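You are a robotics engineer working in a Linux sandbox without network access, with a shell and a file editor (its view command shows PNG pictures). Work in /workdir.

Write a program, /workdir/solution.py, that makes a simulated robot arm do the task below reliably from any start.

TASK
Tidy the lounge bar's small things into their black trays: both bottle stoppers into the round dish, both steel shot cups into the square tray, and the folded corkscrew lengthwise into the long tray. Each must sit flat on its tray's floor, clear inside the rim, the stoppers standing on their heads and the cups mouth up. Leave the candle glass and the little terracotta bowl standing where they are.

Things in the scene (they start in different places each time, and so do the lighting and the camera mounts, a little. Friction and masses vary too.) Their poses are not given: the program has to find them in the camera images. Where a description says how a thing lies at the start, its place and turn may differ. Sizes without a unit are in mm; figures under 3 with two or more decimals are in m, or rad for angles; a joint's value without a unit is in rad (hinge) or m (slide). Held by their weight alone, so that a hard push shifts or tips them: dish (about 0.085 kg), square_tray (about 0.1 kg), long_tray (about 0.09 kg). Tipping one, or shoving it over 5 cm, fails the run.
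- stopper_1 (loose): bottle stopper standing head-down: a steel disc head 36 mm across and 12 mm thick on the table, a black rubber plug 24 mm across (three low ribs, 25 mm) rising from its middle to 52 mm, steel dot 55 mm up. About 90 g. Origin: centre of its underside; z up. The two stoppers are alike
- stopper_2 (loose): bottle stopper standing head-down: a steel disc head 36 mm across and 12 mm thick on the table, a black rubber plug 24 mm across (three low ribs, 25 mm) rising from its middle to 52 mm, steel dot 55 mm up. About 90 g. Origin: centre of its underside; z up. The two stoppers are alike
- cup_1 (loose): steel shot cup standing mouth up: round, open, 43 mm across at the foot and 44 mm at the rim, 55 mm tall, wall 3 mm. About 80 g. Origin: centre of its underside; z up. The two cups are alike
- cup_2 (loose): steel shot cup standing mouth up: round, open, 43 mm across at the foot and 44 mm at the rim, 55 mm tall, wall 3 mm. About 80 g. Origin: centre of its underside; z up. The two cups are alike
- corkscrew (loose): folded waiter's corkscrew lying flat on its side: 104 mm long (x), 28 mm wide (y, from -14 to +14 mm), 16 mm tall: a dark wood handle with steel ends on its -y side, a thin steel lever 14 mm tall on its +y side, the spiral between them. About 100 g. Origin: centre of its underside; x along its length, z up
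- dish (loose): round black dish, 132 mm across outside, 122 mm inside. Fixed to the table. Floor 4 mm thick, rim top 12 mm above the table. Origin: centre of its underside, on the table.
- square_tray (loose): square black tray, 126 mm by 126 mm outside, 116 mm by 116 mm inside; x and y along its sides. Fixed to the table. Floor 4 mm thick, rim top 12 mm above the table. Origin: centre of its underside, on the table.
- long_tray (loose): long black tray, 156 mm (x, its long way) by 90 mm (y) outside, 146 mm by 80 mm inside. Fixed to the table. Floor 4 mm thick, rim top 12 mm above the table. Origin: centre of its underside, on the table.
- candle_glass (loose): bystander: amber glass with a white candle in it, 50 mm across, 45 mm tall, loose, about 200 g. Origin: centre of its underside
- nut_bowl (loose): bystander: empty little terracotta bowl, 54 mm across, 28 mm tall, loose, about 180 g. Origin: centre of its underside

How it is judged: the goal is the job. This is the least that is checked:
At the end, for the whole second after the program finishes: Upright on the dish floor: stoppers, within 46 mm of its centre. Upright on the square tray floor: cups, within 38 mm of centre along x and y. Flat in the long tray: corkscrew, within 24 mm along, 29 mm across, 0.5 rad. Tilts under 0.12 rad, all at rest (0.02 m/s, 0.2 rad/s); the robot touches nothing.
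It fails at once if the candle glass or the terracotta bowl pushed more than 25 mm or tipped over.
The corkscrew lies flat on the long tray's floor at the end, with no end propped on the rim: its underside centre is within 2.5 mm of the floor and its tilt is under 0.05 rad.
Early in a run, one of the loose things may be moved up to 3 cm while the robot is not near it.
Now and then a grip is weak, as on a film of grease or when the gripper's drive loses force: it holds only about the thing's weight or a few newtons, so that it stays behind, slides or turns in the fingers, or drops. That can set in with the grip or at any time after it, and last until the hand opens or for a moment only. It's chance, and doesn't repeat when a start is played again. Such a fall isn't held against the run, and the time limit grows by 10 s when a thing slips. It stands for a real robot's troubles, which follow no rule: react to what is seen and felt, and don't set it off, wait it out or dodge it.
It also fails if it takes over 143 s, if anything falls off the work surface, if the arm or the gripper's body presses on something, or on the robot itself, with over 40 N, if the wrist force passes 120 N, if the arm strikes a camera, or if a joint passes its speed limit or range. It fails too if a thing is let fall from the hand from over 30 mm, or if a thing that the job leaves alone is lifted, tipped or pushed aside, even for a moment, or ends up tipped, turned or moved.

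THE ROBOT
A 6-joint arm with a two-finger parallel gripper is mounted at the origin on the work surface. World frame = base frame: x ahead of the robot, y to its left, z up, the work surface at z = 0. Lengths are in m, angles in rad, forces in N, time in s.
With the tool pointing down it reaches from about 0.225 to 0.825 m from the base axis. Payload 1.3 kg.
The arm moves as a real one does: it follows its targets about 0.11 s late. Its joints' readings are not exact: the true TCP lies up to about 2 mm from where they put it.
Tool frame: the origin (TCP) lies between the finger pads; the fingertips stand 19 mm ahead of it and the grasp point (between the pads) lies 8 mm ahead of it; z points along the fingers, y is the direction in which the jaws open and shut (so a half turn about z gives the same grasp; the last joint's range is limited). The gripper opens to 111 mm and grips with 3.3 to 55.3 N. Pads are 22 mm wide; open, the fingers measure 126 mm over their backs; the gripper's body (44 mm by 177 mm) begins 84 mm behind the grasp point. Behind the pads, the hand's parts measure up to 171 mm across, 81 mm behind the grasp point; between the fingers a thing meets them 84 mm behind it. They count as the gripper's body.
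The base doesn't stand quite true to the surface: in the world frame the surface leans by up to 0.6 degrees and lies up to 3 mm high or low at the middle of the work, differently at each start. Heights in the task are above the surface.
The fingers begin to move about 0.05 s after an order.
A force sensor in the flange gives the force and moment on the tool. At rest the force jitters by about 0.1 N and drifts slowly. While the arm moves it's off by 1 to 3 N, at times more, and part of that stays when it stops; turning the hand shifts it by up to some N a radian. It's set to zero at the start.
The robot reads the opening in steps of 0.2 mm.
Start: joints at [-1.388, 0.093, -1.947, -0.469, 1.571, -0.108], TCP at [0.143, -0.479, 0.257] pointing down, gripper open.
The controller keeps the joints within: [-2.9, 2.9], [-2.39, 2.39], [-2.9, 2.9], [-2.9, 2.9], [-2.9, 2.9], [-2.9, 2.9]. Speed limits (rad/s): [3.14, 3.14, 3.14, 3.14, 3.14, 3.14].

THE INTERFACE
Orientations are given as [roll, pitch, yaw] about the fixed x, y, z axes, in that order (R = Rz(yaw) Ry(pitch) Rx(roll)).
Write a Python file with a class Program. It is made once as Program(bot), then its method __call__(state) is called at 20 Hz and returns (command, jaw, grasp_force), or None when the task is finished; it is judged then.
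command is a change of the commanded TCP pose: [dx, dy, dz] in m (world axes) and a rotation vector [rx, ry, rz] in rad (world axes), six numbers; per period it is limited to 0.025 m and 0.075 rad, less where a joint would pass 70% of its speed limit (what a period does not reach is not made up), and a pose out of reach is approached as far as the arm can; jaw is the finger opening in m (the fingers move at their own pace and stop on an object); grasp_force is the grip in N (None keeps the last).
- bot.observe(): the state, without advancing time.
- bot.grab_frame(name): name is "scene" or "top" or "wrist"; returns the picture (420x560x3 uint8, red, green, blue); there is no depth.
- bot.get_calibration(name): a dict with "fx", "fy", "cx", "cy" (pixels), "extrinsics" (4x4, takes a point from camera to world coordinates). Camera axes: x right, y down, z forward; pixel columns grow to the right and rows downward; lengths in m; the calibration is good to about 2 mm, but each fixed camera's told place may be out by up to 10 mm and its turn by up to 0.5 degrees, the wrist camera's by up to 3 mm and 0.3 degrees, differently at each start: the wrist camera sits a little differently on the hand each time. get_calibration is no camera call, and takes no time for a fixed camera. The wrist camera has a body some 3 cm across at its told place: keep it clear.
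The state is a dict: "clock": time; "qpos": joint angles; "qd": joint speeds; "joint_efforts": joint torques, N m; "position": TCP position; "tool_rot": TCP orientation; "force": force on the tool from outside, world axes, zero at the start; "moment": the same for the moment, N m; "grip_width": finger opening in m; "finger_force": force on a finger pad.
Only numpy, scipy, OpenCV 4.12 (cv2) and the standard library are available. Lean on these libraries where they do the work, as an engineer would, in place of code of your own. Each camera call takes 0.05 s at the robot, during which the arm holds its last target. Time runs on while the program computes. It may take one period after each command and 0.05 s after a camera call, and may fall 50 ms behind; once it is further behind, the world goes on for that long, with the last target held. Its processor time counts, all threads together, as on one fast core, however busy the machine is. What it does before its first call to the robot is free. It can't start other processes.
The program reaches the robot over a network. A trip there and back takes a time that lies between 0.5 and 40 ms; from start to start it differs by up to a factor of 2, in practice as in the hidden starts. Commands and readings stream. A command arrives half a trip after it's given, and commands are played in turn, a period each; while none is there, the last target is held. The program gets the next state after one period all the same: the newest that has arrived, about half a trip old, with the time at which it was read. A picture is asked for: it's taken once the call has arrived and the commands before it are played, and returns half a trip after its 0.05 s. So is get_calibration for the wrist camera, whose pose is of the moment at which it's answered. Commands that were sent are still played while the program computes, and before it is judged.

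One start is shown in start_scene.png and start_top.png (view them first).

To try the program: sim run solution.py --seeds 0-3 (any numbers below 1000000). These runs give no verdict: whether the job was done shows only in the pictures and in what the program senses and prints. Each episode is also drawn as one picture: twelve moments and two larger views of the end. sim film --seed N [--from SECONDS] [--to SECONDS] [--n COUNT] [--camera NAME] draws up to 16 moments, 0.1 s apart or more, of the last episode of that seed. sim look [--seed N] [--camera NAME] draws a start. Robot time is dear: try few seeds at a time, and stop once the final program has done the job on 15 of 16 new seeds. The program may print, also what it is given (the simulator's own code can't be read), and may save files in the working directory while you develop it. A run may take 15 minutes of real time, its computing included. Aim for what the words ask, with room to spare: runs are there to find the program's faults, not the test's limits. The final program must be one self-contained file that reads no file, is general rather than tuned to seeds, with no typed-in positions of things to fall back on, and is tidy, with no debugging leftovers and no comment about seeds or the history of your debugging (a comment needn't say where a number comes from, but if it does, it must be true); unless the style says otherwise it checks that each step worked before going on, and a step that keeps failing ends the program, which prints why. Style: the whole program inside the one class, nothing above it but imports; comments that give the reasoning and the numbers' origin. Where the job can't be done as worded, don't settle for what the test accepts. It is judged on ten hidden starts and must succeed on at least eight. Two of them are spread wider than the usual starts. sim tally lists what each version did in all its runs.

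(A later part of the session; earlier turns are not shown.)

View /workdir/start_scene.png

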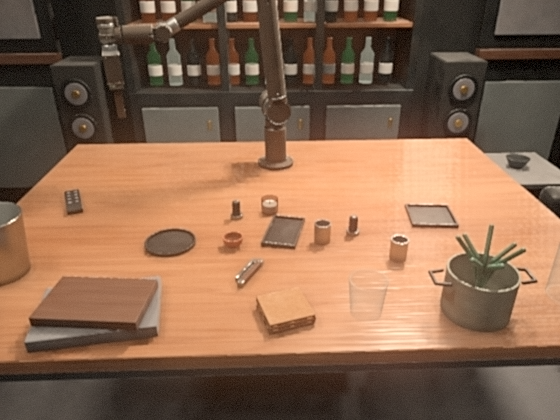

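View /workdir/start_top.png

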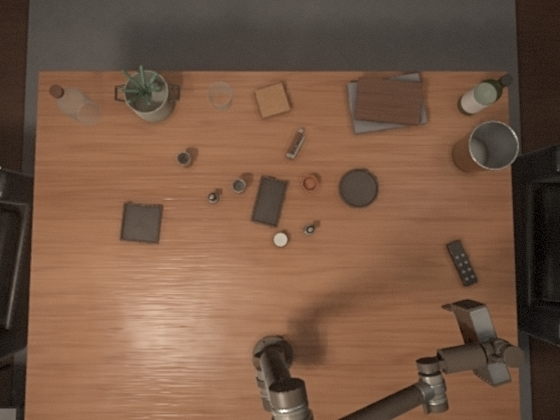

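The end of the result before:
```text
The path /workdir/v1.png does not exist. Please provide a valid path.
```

```bash
cd /workdir; cat > a.py <<'E'
import pickle,numpy as np,cv2
from scipy.spatial.transform import Rotation as R
np.set_printoptions(precision=4,suppress=True,linewidth=200)
pics,log=pickle.load(open('data/p1_405306.pkl','rb'))
for st,p,r in log[:45:2]+log[105:165]+log[-22:]:
    print(round(st['clock'],3),p,(st['position']-p)*1000,st['tool_rot'],st['force'].round(2),st['grip_width'])
for n,im,c,st in pics:
    if n=='wrist':
        T=np.eye(4);T[:3,:3]=R.from_euler('xyz',st['tool_rot']).as_matrix();T[:3,3]=st['position']
        print((np.linalg.inv(T)@c['extrinsics'])[:3].ravel(),c['cx'],c['cy'])
    else: print(c)
def crop(i,x,y,w=70): return cv2.resize(pics[i][1][y-w:y+w,x-w:x+w,::-1],None,fx=4,fy=4,interpolation=cv2.INTER_CUBIC)
a=np.hstack([crop(7,335,100),crop(5,325,230),crop(6,110,185)])
def sat(a):
    f=a.astype(float)+4; return cv2.cvtColor(np.clip((f[...,2]-f[...,0])/f[...,2]*400,0,255).astype(np.uint8),cv2.COLOR_GRAY2BGR)
t=cv2.resize(pics[0][1][120:270,110:446,::-1],None,fx=5,fy=5,interpolation=cv2.INTER_CUBIC)
cv2.imwrite('v0.png',np.vstack([a,sat(a)]));cv2.imwrite('v1.png',np.vstack([t,sat(t)]))
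E
python3 a.py
```

View /workdir/v0.png

View /workdir/v1.png

```text
0.0 [ 0.1404 -0.4757  0.2474] [0. 0. 0.] [-3.1414  0.0278 -1.2834] [0. 0. 0.] 0.1111
0.225 [ 0.1434 -0.4737  0.2474] [-3.0518 -1.3779 -1.1364] [-3.1409  0.0311 -1.2835] [-0.41  0.06 -1.55] 0.1111
0.325 [ 0.152  -0.4677  0.2475] [-9.6338 -7.7492  1.3494] [ 3.1394  0.0234 -1.2789] [-1.   -0.38 -0.32] 0.1111
0.425 [ 0.1659 -0.458   0.2476] [-13.8686 -12.9526   4.8033] [ 3.1396  0.0133 -1.256 ] [-0.82 -1.2  -0.5 ] 0.1111
0.525 [ 0.1845 -0.4451  0.2478] [-17.5813 -16.5422   6.9446] [ 3.1409  0.0065 -1.2202] [ 0.83 -0.44  0.82] 0.1111
0.625 [ 0.2071 -0.4294  0.248 ] [-21.4795 -19.3664   7.2972] [ 3.1412  0.0041 -1.174 ] [ 0.45  0.93 -0.28] 0.1111
0.725 [ 0.2325 -0.4117  0.2483] [-24.4563 -21.6735   7.4695] [-3.1415  0.0013 -1.1184] [ 0.07 -0.98 -0.91] 0.1111
0.825 [ 0.2598 -0.3928  0.2486] [-26.3814 -23.2129   7.6089] [-3.141  -0.0016 -1.0555] [-1.28 -1.43 -1.58] 0.1111
0.925 [ 0.2876 -0.3734  0.2488] [-27.1293 -23.8461   7.6223] [-3.1406 -0.0045 -0.9872] [-0.56 -0.28 -1.27] 0.1111
1.025 [ 0.3149 -0.3545  0.2491] [-26.6791 -23.5077   7.7135] [-3.1404 -0.0077 -0.9175] [ 1.57 -1.58 -1.61] 0.1111
1.125 [ 0.3403 -0.3368  0.2493] [-25.9173 -20.671    8.0913] [-3.1398 -0.0114 -0.8497] [ 1.79 -0.86 -0.73] 0.1111
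1.225 [ 0.3629 -0.3212  0.2496] [-23.5407 -16.1448   7.0774] [-3.1387 -0.0115 -0.7841] [ 1.71  0.12 -1.22] 0.1111
1.325 [ 0.3815 -0.3082  0.2497] [-17.7317 -10.9182   7.4654] [-3.138  -0.0149 -0.7215] [1.94 0.53 0.3 ] 0.1111
1.425 [ 0.3954 -0.2985  0.2499] [-12.9748  -7.0123   7.5003] [-3.1359 -0.0169 -0.6743] [ 0.3   0.18 -1.35] 0.1111
1.525 [ 0.404  -0.2925  0.25  ] [-7.1675 -2.5104  7.5651] [-3.1323 -0.0188 -0.6399] [ 0.28 -0.86  0.36] 0.1111
1.625 [ 0.4069 -0.2905  0.25  ] [-0.9155  0.3357  8.3307] [-3.1336 -0.0222 -0.6193] [ 1.05 -0.27 -0.68] 0.1111
1.725 [ 0.4069 -0.2905  0.25  ] [2.6303 0.5416 9.211 ] [-3.1363 -0.025  -0.6133] [ 1.16 -0.17 -0.31] 0.1111
1.825 [ 0.4069 -0.2905  0.25  ] [ 2.5071 -1.3571  9.4692] [ 3.1412 -0.0254 -0.614 ] [ 0.68 -0.08 -0.73] 0.1111
1.925 [ 0.4069 -0.2905  0.25  ] [ 2.0811 -2.7725  9.6996] [ 3.1347 -0.0256 -0.614 ] [ 1.29 -0.45 -0.24] 0.1111
2.025 [ 0.4069 -0.2905  0.25  ] [ 2.4642 -2.8561  9.786 ] [ 3.1355 -0.0261 -0.614 ] [ 1.13 -0.2  -0.4 ] 0.1111
2.2 [ 0.4079 -0.2869  0.25  ] [ 2.1786 -6.1656  9.9523] [ 3.1386 -0.027  -0.614 ] [ 0.85 -0.51 -0.65] 0.1111
2.3 [ 0.4106 -0.2761  0.25  ] [ -0.267  -16.7407  10.006 ] [ 3.1394 -0.0276 -0.6125] [ 0.86 -0.59 -0.4 ] 0.1111
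2.4 [ 0.4149 -0.2588  0.25  ] [ -2.5598 -27.5691  10.0582] [ 3.1399 -0.0282 -0.6008] [ 1.22 -1.8   0.17] 0.1111
5.525 [0.4069 0.2905 0.25  ] [ 1.692  -2.372  10.2011] [-3.1386 -0.0287  0.624 ] [ 2.9   0.08 -0.2 ] 0.1111
5.575 [0.4069 0.2905 0.25  ] [ 1.977  -2.4823 10.1882] [-3.1395 -0.0285  0.624 ] [ 2.88 -0.23 -0.43] 0.1111
5.625 [0.4069 0.2905 0.25  ] [ 2.116 -2.523 10.172] [-3.1401 -0.0284  0.6242] [ 2.88 -0.2   0.  ] 0.1111
5.675 [0.4069 0.2905 0.25  ] [ 2.213  -2.5787 10.1718] [-3.1405 -0.0283  0.6243] [ 2.87 -0.09 -0.16] 0.1111
5.725 [0.4069 0.2905 0.25  ] [ 2.2906 -2.5904 10.1344] [-3.1407 -0.0282  0.6244] [ 2.92 -0.2  -0.46] 0.1111
5.775 [0.4069 0.2905 0.25  ] [ 2.3432 -2.6003 10.1342] [-3.141  -0.0281  0.6245] [ 2.71 -0.22 -0.15] 0.1111
5.908 [0.4074 0.2895 0.2491] [ 1.9526 -1.667  10.9939] [-3.1413 -0.028   0.6246] [ 2.94 -0.1  -0.35] 0.1111
5.958 [0.4089 0.2867 0.2465] [ 0.5527  1.2102 13.5061] [-3.1412 -0.0277  0.6245] [ 2.6   0.03 -0.32] 0.1111
6.008 [0.4112 0.2819 0.2422] [-1.0498  5.3906 17.4988] [-3.1405 -0.0282  0.6226] [ 1.5   0.88 -0.7 ] 0.1111
6.058 [0.4144 0.2755 0.2363] [-1.0468  9.8437 23.1074] [-3.1414 -0.0346  0.6161] [2.21 1.05 0.48] 0.1111
6.108 [0.4184 0.2675 0.229 ] [-1.9175 13.5025 27.4104] [ 3.1411 -0.038   0.6056] [1.45 1.04 1.23] 0.1111
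6.158 [0.423  0.2582 0.2206] [-3.7326 16.2676 29.2945] [ 3.1414 -0.0353  0.5914] [2.41 1.28 0.22] 0.1111
6.208 [0.4281 0.2478 0.2111] [-5.1883 18.6928 31.078 ] [ 3.1415 -0.0336  0.5742] [ 2.42  0.12 -0.08] 0.1111
6.258 [0.4336 0.2367 0.201 ] [-5.9009 20.8574 33.1584] [ 3.1413 -0.0342  0.5537] [2.9  1.23 0.93] 0.1111
6.308 [0.4394 0.225  0.1904] [-6.3944 22.3379 34.5444] [ 3.1412 -0.0342  0.5311] [2.53 0.05 1.58] 0.1111
6.358 [0.4452 0.2132 0.1796] [-6.7416 23.0811 35.0989] [ 3.1412 -0.0334  0.5064] [ 1.38  0.11 -0.64] 0.1111
6.408 [0.451  0.2016 0.169 ] [-6.7275 23.1592 35.1256] [ 3.1409 -0.0328  0.4808] [ 1.52 -0.26 -0.17] 0.1111
6.458 [0.4565 0.1905 0.1589] [-6.3966 22.5509 34.5851] [ 3.1408 -0.0324  0.4546] [1.96 0.36 0.18] 0.1111
6.508 [0.4616 0.1801 0.1494] [-5.761  21.1809 33.4194] [ 3.1402 -0.0318  0.4287] [ 1.85  1.35 -0.64] 0.1111
6.558 [0.4663 0.1708 0.141 ] [-4.755  18.7748 31.6822] [ 3.1379 -0.0309  0.4038] [ 2.31  0.69 -0.51] 0.1111
6.608 [0.4702 0.1628 0.1337] [-3.2876 15.1213 29.4209] [ 3.1345 -0.03    0.3797] [ 2.92 -0.87  0.3 ] 0.1111
6.658 [0.4734 0.1564 0.1278] [-1.4128 10.2072 26.6827] [ 3.1315 -0.0291  0.3563] [ 2.54 -0.68  0.16] 0.1111
6.708 [0.4758 0.1516 0.1235] [ 0.9702  3.9774 23.5962] [ 3.1297 -0.0285  0.3335] [ 2.94 -0.51 -0.7 ] 0.1111
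6.758 [0.4772 0.1487 0.1209] [ 2.8234 -0.5278 20.189 ] [ 3.1279 -0.028   0.3172] [ 2.31 -1.3  -0.69] 0.1111
6.808 [0.4777 0.1478 0.12  ] [ 4.0766 -3.1297 16.5167] [ 3.13   -0.028   0.3087] [ 2.29 -1.04 -0.49] 0.1111
6.858 [0.4777 0.1478 0.12  ] [ 5.4079 -6.7791 13.5814] [ 3.1291 -0.0278  0.3007] [ 2.96 -2.41 -1.09] 0.1111
6.908 [0.4777 0.1478 0.12  ] [ 5.5167 -7.0157 12.087 ] [ 3.1327 -0.0284  0.2987] [ 2.4  -0.63 -0.76] 0.1111
6.958 [0.4777 0.1478 0.12  ] [ 5.1726 -5.9121 11.5714] [ 3.1367 -0.0294  0.2994] [ 2.77  0.27 -0.31] 0.1111
7.008 [0.4777 0.1478 0.12  ] [ 4.8379 -4.8242 11.363 ] [-3.141  -0.0304  0.2994] [ 2.67 -0.3  -0.23] 0.1111
7.058 [0.4777 0.1478 0.12  ] [ 4.4991 -4.3375 11.1762] [-3.1385 -0.0304  0.2992] [ 2.57 -0.22 -0.7 ] 0.1111
7.108 [0.4777 0.1478 0.12  ] [ 4.2737 -4.4064 10.9821] [-3.1385 -0.0301  0.2991] [ 2.58 -0.26 -0.22] 0.1111
7.158 [0.4777 0.1478 0.12  ] [ 4.0883 -4.6155 10.8116] [-3.1393 -0.0297  0.2991] [ 2.25 -0.34 -0.1 ] 0.1111
7.208 [0.4777 0.1478 0.12  ] [ 3.9472 -4.7773 10.681 ] [-3.1404 -0.0292  0.2993] [ 2.28 -0.28 -0.55] 0.1111
7.342 [0.4779 0.1459 0.12  ] [ 3.2692 -2.7244 10.4605] [ 3.1403 -0.0285  0.3009] [ 2.45 -0.2  -0.3 ] 0.1111
7.392 [0.4788 0.1404 0.12  ] [ 2.2852  2.8844 10.3809] [ 3.1408 -0.0284  0.3011] [ 2.56 -0.06 -0.51] 0.1111
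7.442 [0.4801 0.1316 0.12  ] [ 0.6272 11.4934 10.095 ] [ 3.1415 -0.028   0.3005] [ 2.21 -0.09 -0.66] 0.1111
7.492 [0.4819 0.1199 0.12  ] [-1.8398 22.7837  9.4348] [-3.1379 -0.0271  0.299 ] [ 2.16  0.87 -0.05] 0.1111
7.542 [0.484  0.1059 0.12  ] [-3.0337 29.2878  8.448 ] [-3.1369 -0.025   0.2892] [0.8  1.02 0.5 ] 0.1111
7.592 [0.4863 0.0903 0.12  ] [-3.1738 31.9861  7.4654] [-3.1374 -0.0229  0.2684] [ 2.05  0.11 -0.25] 0.1111
7.642 [0.4888 0.0739 0.12  ] [-3.5352 35.3524  6.7527] [-3.1378 -0.0215  0.2417] [ 2.13  0.49 -0.45] 0.1111
7.692 [0.4913 0.0574 0.12  ] [-3.8096 37.9766  6.154 ] [-3.1347 -0.0205  0.2124] [2.47 1.49 1.49] 0.1111
7.742 [0.4937 0.0418 0.12  ] [-3.4364 36.552   5.9541] [-3.1378 -0.0196  0.1788] [1.74 1.07 0.14] 0.1111
7.792 [0.4958 0.0278 0.12  ] [-2.9916 33.6649  6.1747] [-3.1394 -0.0201  0.145 ] [ 2.25 -0.01 -0.02] 0.1111
7.842 [0.4976 0.0161 0.12  ] [-3.089  28.4287  6.0264] [ 3.1416 -0.0194  0.1117] [2.47 0.94 0.37] 0.1111
7.892 [0.4989 0.0073 0.12  ] [-3.2809 20.4548  6.0228] [ 3.1388 -0.019   0.079 ] [ 2.31 -1.9   0.24] 0.1111
7.942 [0.4997 0.0019 0.12  ] [-3.0422 12.1097  6.4458] [ 3.1322 -0.0192  0.052 ] [ 1.68 -2.38 -0.1 ] 0.1111
7.992 [0.5  0.   0.12] [-1.8282  6.5602  7.3035] [ 3.1333 -0.0221  0.0355] [ 2.19 -0.58  0.34] 0.1111
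8.042 [0.5  0.   0.12] [-0.8889 -0.0542  7.6797] [ 3.1322 -0.0226  0.0206] [ 1.9  -1.76  0.33] 0.1111
8.092 [0.5  0.   0.12] [-0.1759 -2.2758  8.0069] [ 3.1351 -0.0232  0.0135] [ 1.31 -1.27 -0.14] 0.1111
8.142 [0.5  0.   0.12] [ 0.5455 -2.1447  8.5099] [ 3.1394 -0.0247  0.011 ] [ 1.61 -0.25 -0.3 ] 0.1111
8.192 [0.5  0.   0.12] [ 1.1504 -2.3879  8.9543] [ 3.1408 -0.0257  0.009 ] [ 1.39 -0.32 -0.4 ] 0.1111
8.242 [0.5  0.   0.12] [ 1.5297 -2.8439  9.3004] [ 3.139  -0.0262  0.0082] [ 2.   -0.41 -0.17] 0.1111
8.292 [0.5  0.   0.12] [ 1.8342 -3.0305  9.5208] [ 3.1387 -0.0265  0.0074] [ 2.12 -0.43 -0.32] 0.1111
8.342 [0.5  0.   0.12] [ 2.1021 -2.9781  9.7446] [ 3.1391 -0.027   0.0069] [ 2.19 -0.53 -0.44] 0.1111
8.392 [0.5  0.   0.12] [ 2.3012 -2.962   9.8938] [ 3.1395 -0.0273  0.0064] [ 1.78 -0.55 -0.45] 0.1111
8.517 [ 0.4997 -0.0019  0.12  ] [ 2.919  -1.2003 10.1376] [ 3.1403 -0.0279  0.0052] [ 1.72 -0.27 -0.77] 0.1111
8.567 [ 0.4989 -0.0073  0.12  ] [ 3.7648  4.0597 10.1502] [ 3.1411 -0.028   0.0043] [ 1.82 -0.42 -0.71] 0.1111
8.617 [ 0.4976 -0.0161  0.12  ] [ 5.0934 12.2961 10.1261] [-3.1412 -0.028   0.0026] [ 1.71 -0.01 -0.52] 0.1111
8.667 [ 0.4958 -0.0278  0.12  ] [ 7.0312 23.7141 10.1813] [-3.1305 -0.0293 -0.001 ] [ 2.15  2.26 -0.58] 0.1111
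8.717 [ 0.4937 -0.0418  0.12  ] [ 9.0257 27.929  10.1703] [-3.1347 -0.029  -0.0165] [ 2.51  0.11 -0.23] 0.1111
9.517 [ 0.4777 -0.1478  0.12  ] [ 2.562  -3.8739 10.1168] [ 3.1411 -0.0278 -0.2979] [ 2.24 -0.42 -0.33] 0.1111
9.567 [ 0.4777 -0.1478  0.12  ] [ 2.5846 -3.922  10.1306] [ 3.141  -0.0278 -0.298 ] [ 1.74 -0.39 -0.44] 0.1111
9.817 [ 0.4777 -0.1478  0.12  ] [ 2.6506 -4.0219 10.2122] [ 3.1407 -0.028  -0.298 ] [ 1.59 -0.52 -0.43] 0.1111
9.867 [ 0.4777 -0.1478  0.12  ] [ 2.6764 -3.9886 10.2096] [ 3.1407 -0.028  -0.2979] [ 1.76 -0.27 -0.43] 0.108474
9.917 [ 0.4777 -0.1478  0.12  ] [ 2.6797 -3.9746 10.2183] [ 3.1409 -0.028  -0.2979] [ 1.91 -0.5  -0.2 ] 0.102414
9.967 [ 0.4777 -0.1478  0.12  ] [ 2.6904 -3.9328 10.217 ] [ 3.141  -0.028  -0.2979] [ 1.89 -0.58 -0.52] 0.09494
10.017 [ 0.4777 -0.1478  0.12  ] [ 2.7034 -3.9342 10.233 ] [ 3.1411 -0.028  -0.2979] [ 1.8  -0.59 -0.46] 0.08726400000000001
10.067 [ 0.4777 -0.1478  0.12  ] [ 2.7035 -3.9397 10.2186] [ 3.1411 -0.028  -0.2979] [ 1.84 -0.56 -0.37] 0.079386
10.117 [ 0.4777 -0.1478  0.12  ] [ 2.706  -3.927  10.2232] [ 3.1412 -0.028  -0.2979] [ 1.87 -0.29 -0.27] 0.071508
10.167 [ 0.4777 -0.1478  0.12  ] [ 2.7233 -3.9137 10.2404] [ 3.1412 -0.0281 -0.2979] [ 1.69 -0.53 -0.41] 0.06363
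10.217 [ 0.4777 -0.1478  0.12  ] [ 2.7176 -3.9234 10.2301] [ 3.1412 -0.028  -0.2979] [ 1.61 -0.4  -0.27] 0.05555
10.267 [ 0.4777 -0.1478  0.12  ] [ 2.7226 -3.9046 10.2442] [ 3.1412 -0.0281 -0.2979] [ 1.82 -0.45 -0.23] 0.047672
10.317 [ 0.4777 -0.1478  0.12  ] [ 2.7298 -3.9047 10.2269] [ 3.1412 -0.0281 -0.2979] [ 1.65 -0.67 -0.29] 0.039794
10.367 [ 0.4777 -0.1478  0.12  ] [ 2.7631 -3.8021 10.2213] [ 3.1412 -0.028  -0.2976] [ 1.6  -0.79 -0.47] 0.033532
10.417 [ 0.4777 -0.1478  0.12  ] [ 2.8421 -3.5374 10.2397] [ 3.1413 -0.0281 -0.2972] [ 1.71 -0.45 -0.68] 0.03131
10.467 [ 0.4777 -0.1478  0.12  ] [ 2.8819 -3.4647 10.2404] [ 3.1412 -0.0281 -0.297 ] [ 2.06 -0.62 -0.61] 0.030502
10.517 [ 0.4777 -0.1478  0.12  ] [ 2.9014 -3.3496 10.2252] [ 3.1413 -0.028  -0.2968] [ 1.76 -0.61 -0.46] 0.030098
10.567 [ 0.4777 -0.1478  0.12  ] [ 2.9312 -3.2745 10.2427] [ 3.1413 -0.0281 -0.2966] [ 1.7  -0.59 -0.36] 0.030098
10.617 [ 0.4777 -0.1478  0.12  ] [ 2.9319 -3.2604 10.2296] [ 3.1412 -0.0281 -0.2966] [ 1.64 -0.73 -0.41] 0.030098
10.667 [ 0.4777 -0.1478  0.12  ] [ 2.9446 -3.2193 10.2373] [ 3.1413 -0.0281 -0.2965] [ 1.74 -0.5  -0.51] 0.030098
10.717 [ 0.4777 -0.1478  0.12  ] [ 2.9987 -3.2231 10.2093] [ 3.1412 -0.0281 -0.2964] [ 1.86 -0.6  -0.23] 0.030098
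10.767 [ 0.4777 -0.1478  0.12  ] [ 2.867  -3.1989  9.8487] [ 3.1413 -0.0272 -0.2965] [ 1.64 -0.8  -0.44] 0.030098
{'fx': 405.3063429079118, 'fy': 405.3063429079118, 'cx': 269.09428707169013, 'cy': 206.1630410941754, 'extrinsics': array([[-0.0013, -0.9977,  0.0672,  0.3866],
       [-1.    ,  0.0019,  0.0096, -0.0041],
       [-0.0097, -0.0672, -0.9977,  1.3284],
       [ 0.    ,  0.    ,  0.    ,  1.    ]])}
{'fx': 475.2070995740592, 'fy': 475.2070995740592, 'cx': 283.7318582150829, 'cy': 214.01633714943722, 'extrinsics': array([[ 0.0139,  0.4789, -0.8778,  1.626 ],
       [ 0.9999,  0.0017,  0.0168, -0.0004],
       [ 0.0095, -0.8779, -0.4788,  0.6401],
       [ 0.    ,  0.    ,  0.    ,  1.    ]])}
[ 0.0006 -0.9569 -0.2904  0.0826  1.      0.0004  0.0006  0.0155 -0.0005 -0.2904  0.9569 -0.1457] 280.54244627626315 210.77159781600704
[ 0.0006 -0.9569 -0.2904  0.0827  1.      0.0004  0.0006  0.0155 -0.0004 -0.2904  0.9569 -0.1457] 280.54244627626315 210.77159781600704
[ 0.0005 -0.9569 -0.2904  0.0827  1.      0.0004  0.0005  0.0155 -0.0004 -0.2904  0.9569 -0.1457] 280.54244627626315 210.77159781600704
[ 0.0004 -0.9569 -0.2903  0.0827  1.      0.0003  0.0004  0.0156 -0.0003 -0.2903  0.9569 -0.1458] 280.54244627626315 210.77159781600704
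[ 0.0005 -0.9569 -0.2904  0.0827  1.      0.0004  0.0005  0.0155 -0.0003 -0.2904  0.9569 -0.1457] 280.54244627626315 210.77159781600704
[ 0.0005 -0.9569 -0.2904  0.0827  1.      0.0004  0.0005  0.0155 -0.0003 -0.2904  0.9569 -0.1458] 280.54244627626315 210.77159781600704
{'fx': 405.3063429079118, 'fy': 405.3063429079118, 'cx': 269.09428707169013, 'cy': 206.1630410941754, 'extrinsics': array([[-0.0013, -0.9977,  0.0672,  0.3866],
       [-1.    ,  0.0019,  0.0096, -0.0041],
       [-0.0097, -0.0672, -0.9977,  1.3284],
       [ 0.    ,  0.    ,  0.    ,  1.    ]])}
{'fx': 475.2070995740592, 'fy': 475.2070995740592, 'cx': 283.7318582150829, 'cy': 214.01633714943722, 'extrinsics': array([[ 0.0139,  0.4789, -0.8778,  1.626 ],
       [ 0.9999,  0.0017,  0.0168, -0.0004],
       [ 0.0095, -0.8779, -0.4788,  0.6401],
       [ 0.    ,  0.    ,  0.    ,  1.    ]])}
[ 0.0005 -0.9569 -0.2904  0.0827  1.      0.0004  0.0005  0.0155 -0.0004 -0.2904  0.9569 -0.1457] 280.54244627626315 210.77159781600704
```

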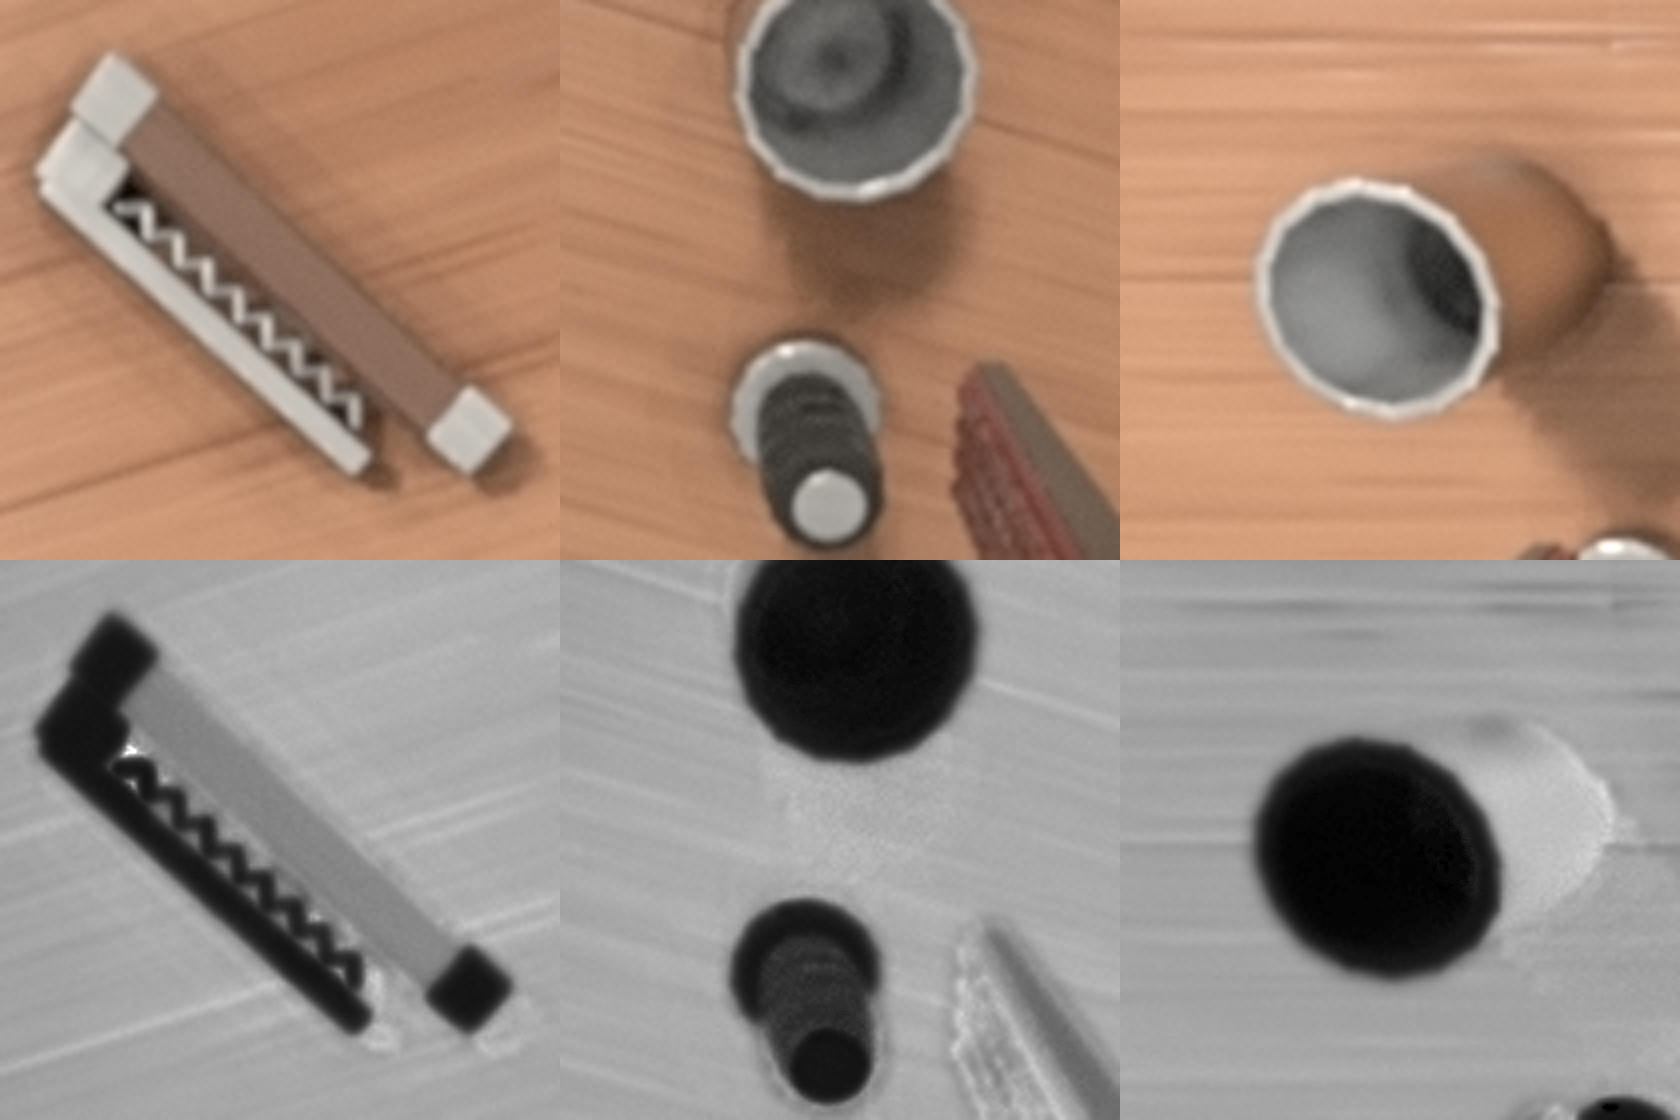

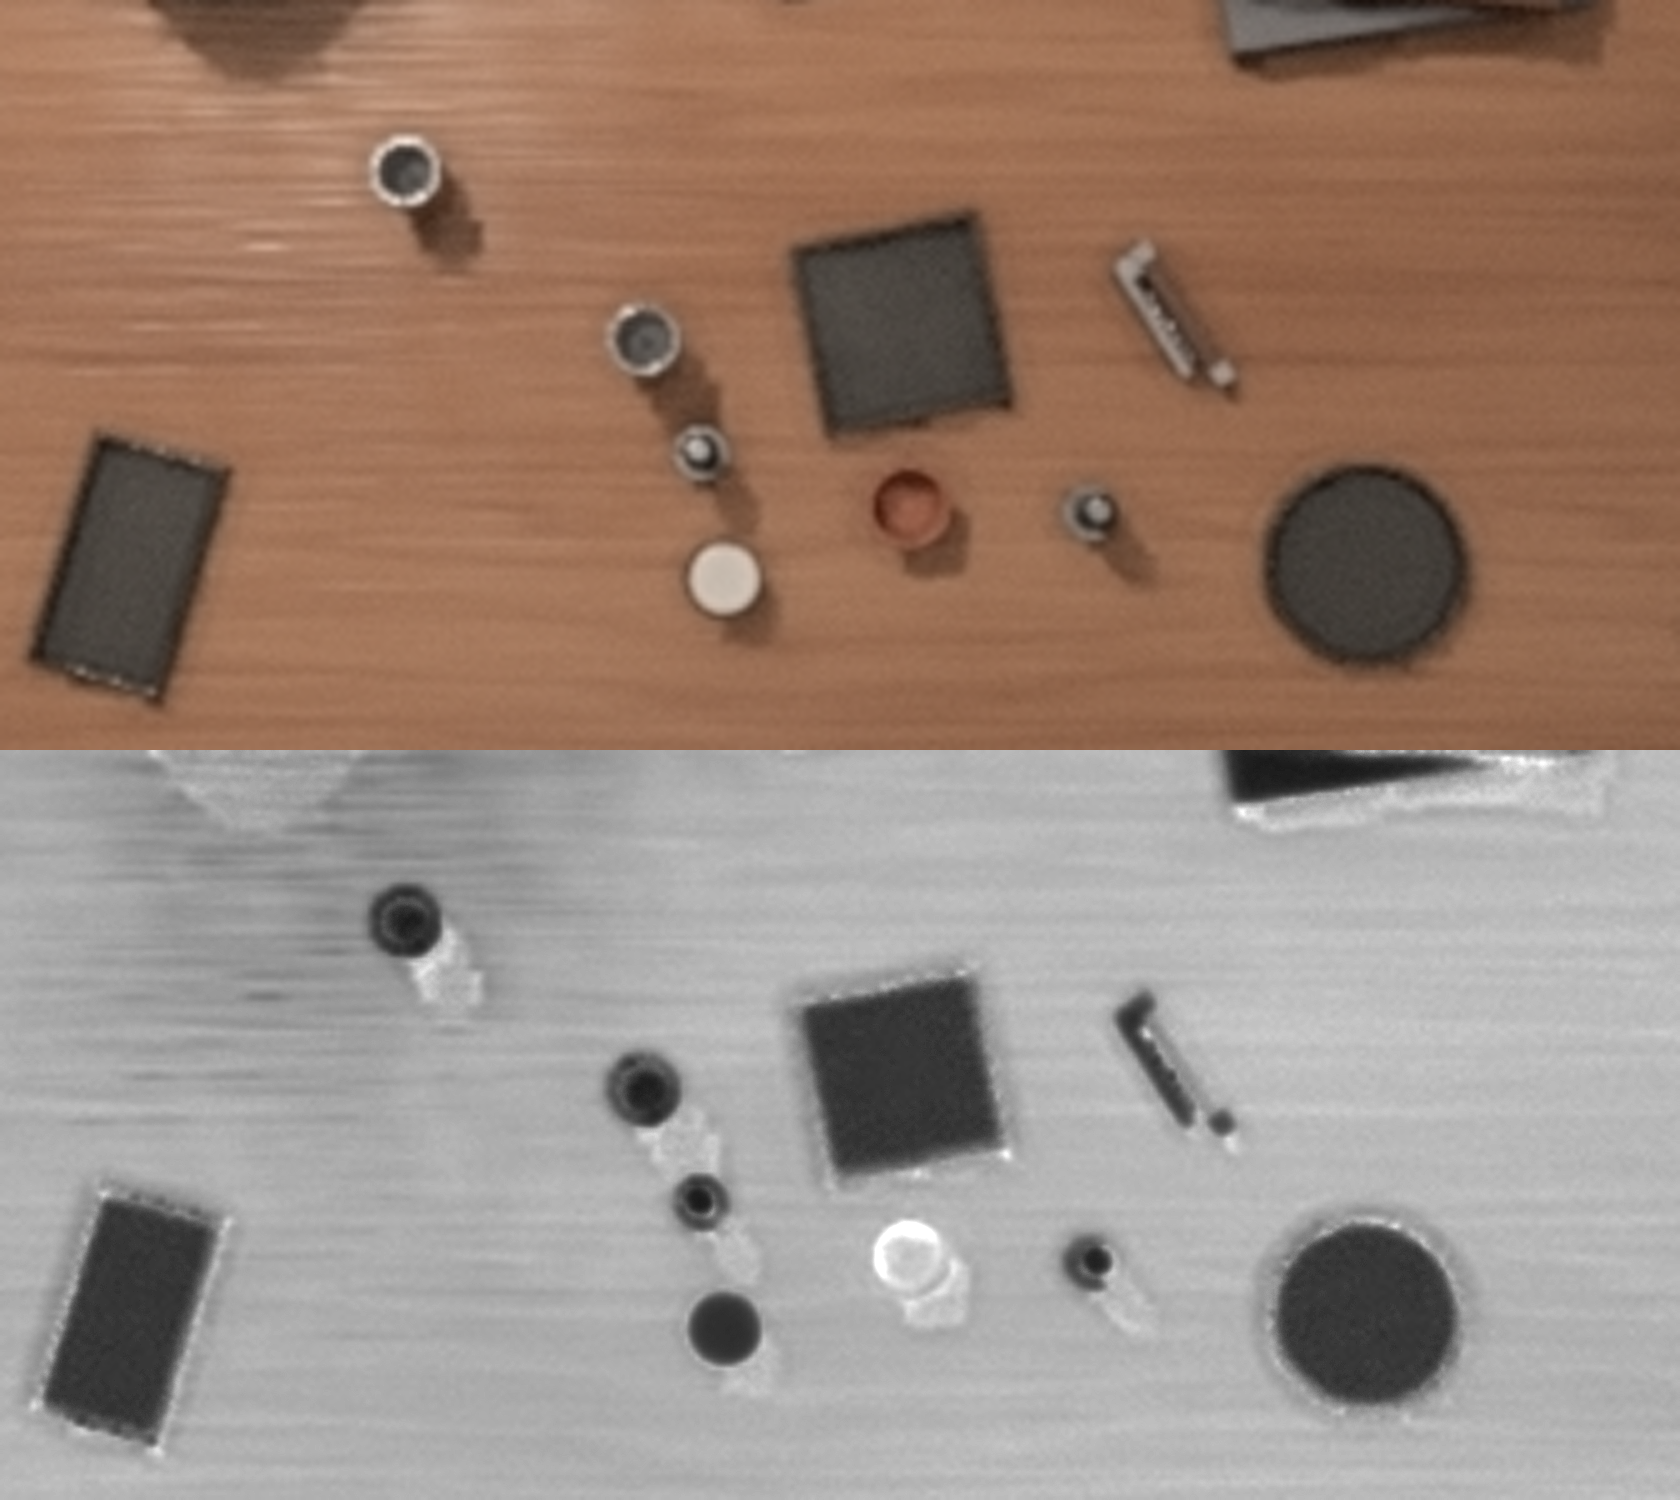

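```bash
cd /workdir; cat > a.py <<'E'
import pickle,numpy as np,cv2
from scipy.spatial.transform import Rotation as R
np.set_printoptions(precision=4,suppress=True,linewidth=200)
pics,log=pickle.load(open('data/p1_405306.pkl','rb'))
def proj(c,P):
    E=c['extrinsics'];q=(P-E[:3,3])@E[:3,:3];return q[...,:2]/q[...,2:]*c['fx']+[c['cx'],c['cy']]
def ray(c,u,v):
    E=c['extrinsics'];return E[:3,3],E[:3,:3]@[(u-c['cx'])/c['fx'],(v-c['cy'])/c['fx'],1]
def back(c,u,v,z):
    o,d=ray(c,u,v);return o+d*(z-o[2])/d[2]
def tri(obs):
    A=0;b=0
    for i,u,v in obs:
        o,d=ray(pics[i][2],u,v);d=d/np.linalg.norm(d);M=np.eye(3)-np.outer(d,d);A=A+M;b=b+M@o
    return np.linalg.solve(A,b)
cand=tri([(3,220,268),(5,322,348),(6,198,350)]);print('candle',cand)
dot=tri([(2,178,237),(3,416,241),(6,479,320),(7,314,285)]);print('dot',dot)
cup=tri([(3,164,149),(4,460,199),(5,328,179),(6,105,189)]);print('cup',cup)
def rect(i,p,yaw,w,h,s=8000):
    x,y=np.meshgrid((np.arange(w)-w/2)/s,-(np.arange(h)-h/2)/s)
    P=np.dstack([x,y,0*x])@R.from_euler('z',yaw).as_matrix().T+p
    im=cv2.remap(pics[i][1][...,::-1],proj(pics[i][2],P).astype('f4'),None,cv2.INTER_CUBIC)
    for k in range(-10,11):
        cv2.line(im,(w//2+80*k,0),(w//2+80*k,h),(255,0,0) if k else (0,0,255));cv2.line(im,(0,h//2+80*k),(w,h//2+80*k),(255,0,0)if k else (0,0,255))
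    return im
c=pics[7][2];a=back(c,293.3,54.2,.016);b=back(c,382,137.3,.016);print(np.linalg.norm(a-b))
d=(a-b)/np.linalg.norm(a-b);yaw=np.arctan2(d[1],d[0]);p=(a+b)/2+0.008*np.array([-d[1],d[0],0])
r1=np.hstack([rect(7,p,yaw,1120,480),rect(7,back(c,314,285,.055),0,560,480)])
r2=np.hstack([rect(3,cand,0,560,560),rect(5,back(pics[5][2],328,179,.055),0,560,560),rect(3,back(pics[3][2],314,232,.028),0,560,560)])
out=[]
for i in (5,10):
    n,im,c,st=pics[i];im=cv2.resize(im[...,::-1],None,fx=1.5,fy=1.5);Rm=R.from_euler('xyz',st['tool_rot']).as_matrix();w=st['grip_width']/2
    for s in(-1,1):
        for B in ([[x*hx,s*(w+y),z] for x in(-1,1) for y in(0,.008) for hx,z in((.011,.019),(.02,-.076))],[[x*.022,s*(w+y),z] for x in(-1,1) for y in(0,.04) for z in(-.066,-.09)]):
            q=proj(c,np.array(B)@Rm.T+st['position'])*1.5
            cv2.polylines(im,[cv2.convexHull(q.astype('i4'))],True,(0,255,0))
    out.append(im)
cv2.imwrite('v0.png',np.vstack([r1,r2,np.hstack(out)]))
E
python3 a.py
```

View /workdir/v0.png

```bash
cd /workdir; for s in $(seq 24 79); do p=$(sim look --seed $s --camera top | awk '{print $2}'); mv $p looks/top_$s.png; done; ls looks | wc -l
```

```text
candle [0.3818 0.0563 0.0283]
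dot [ 0.4278 -0.1794  0.0517]
cup [0.534  0.1072 0.0513]
0.09329488784894582
```

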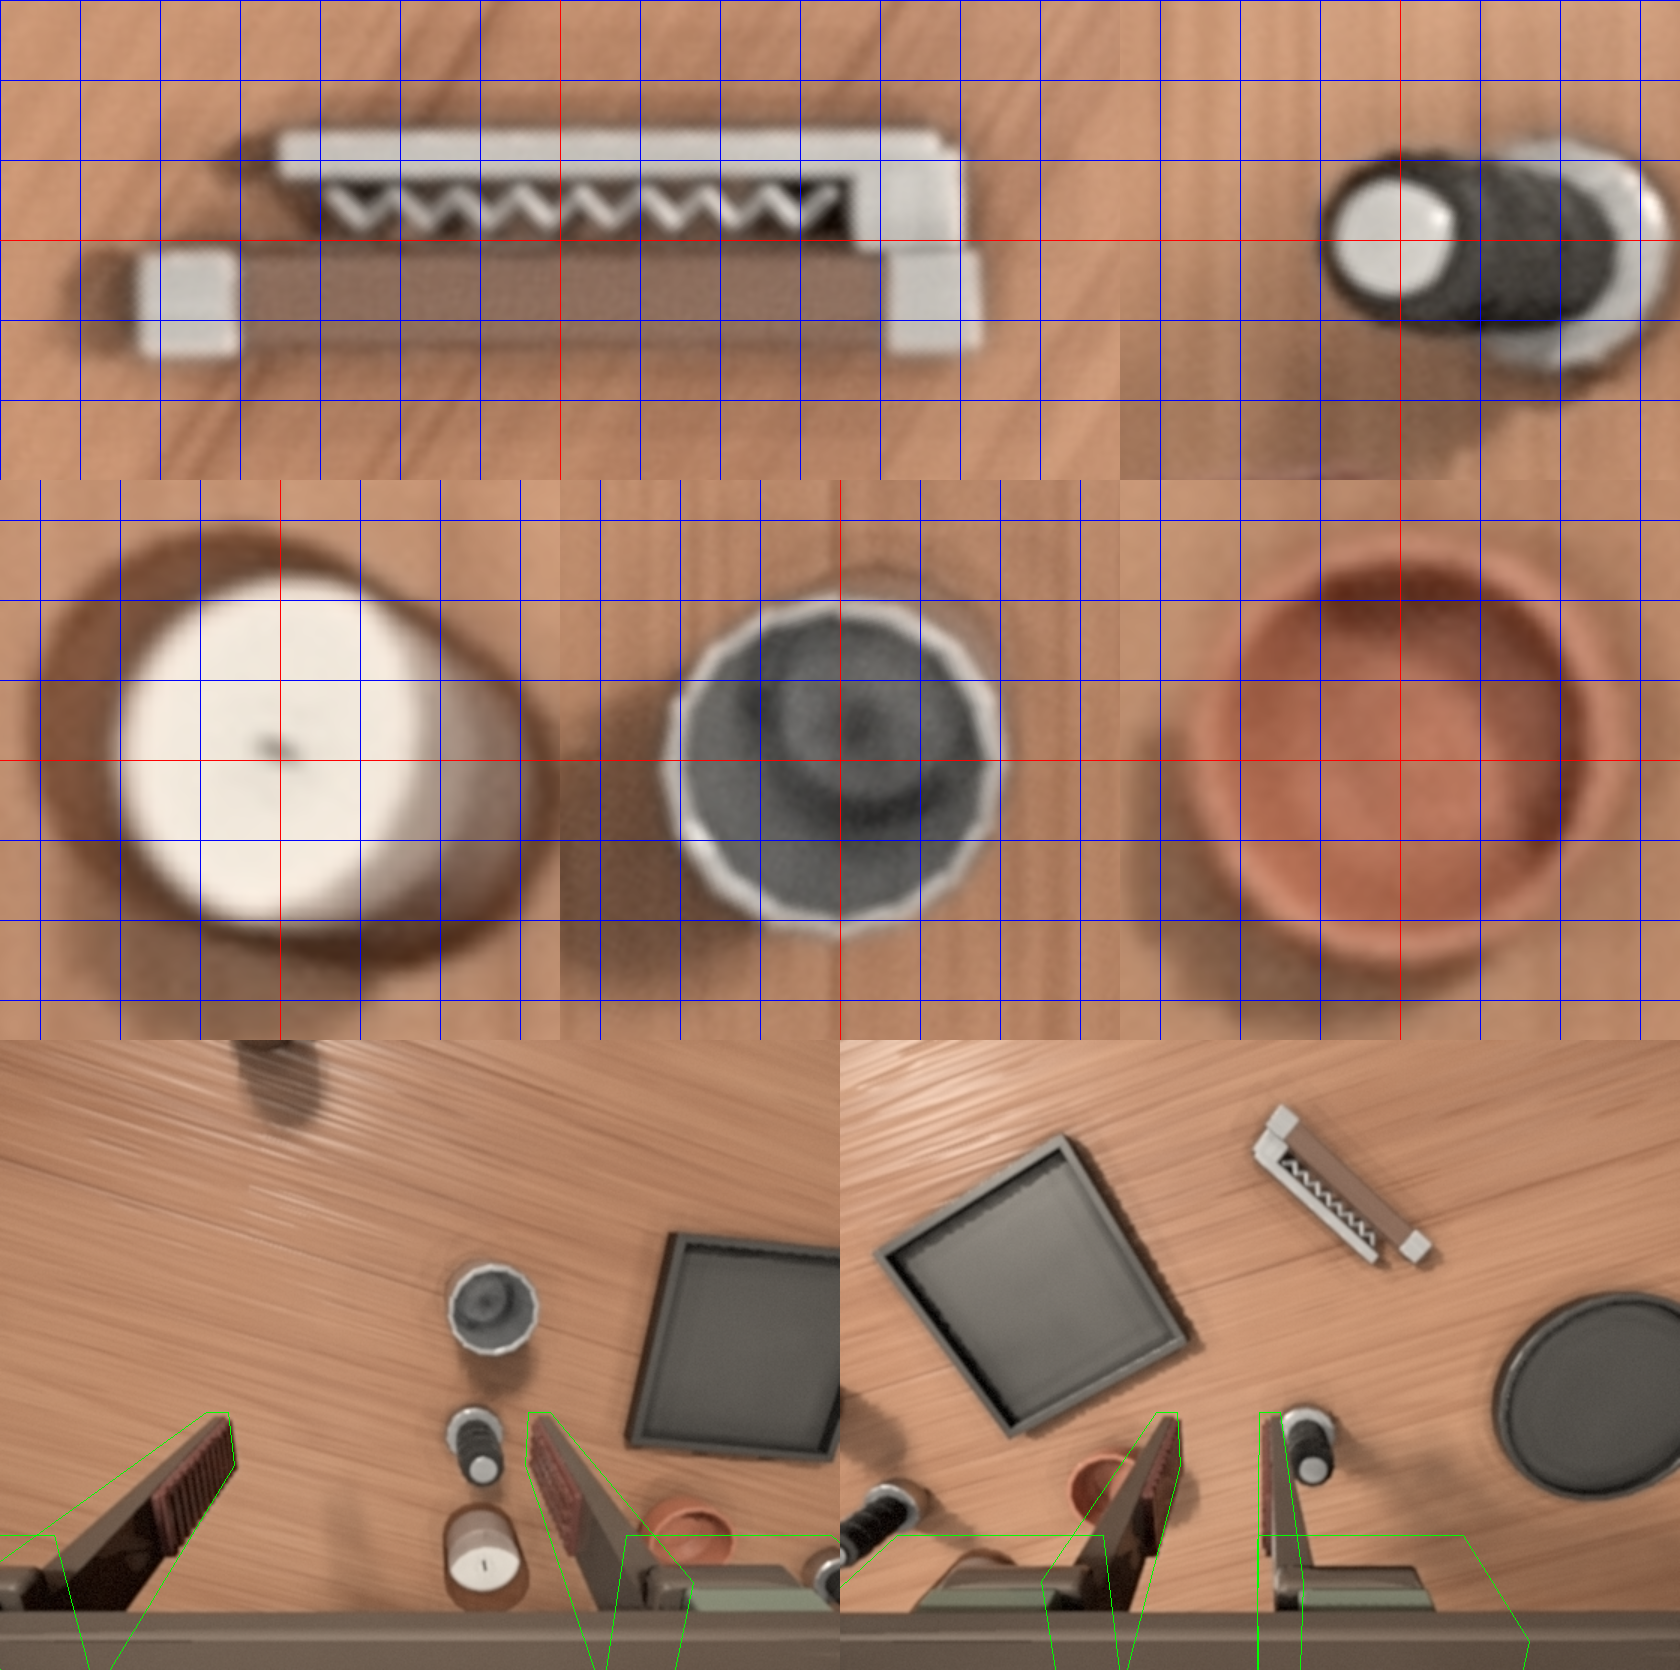

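```text
104
```

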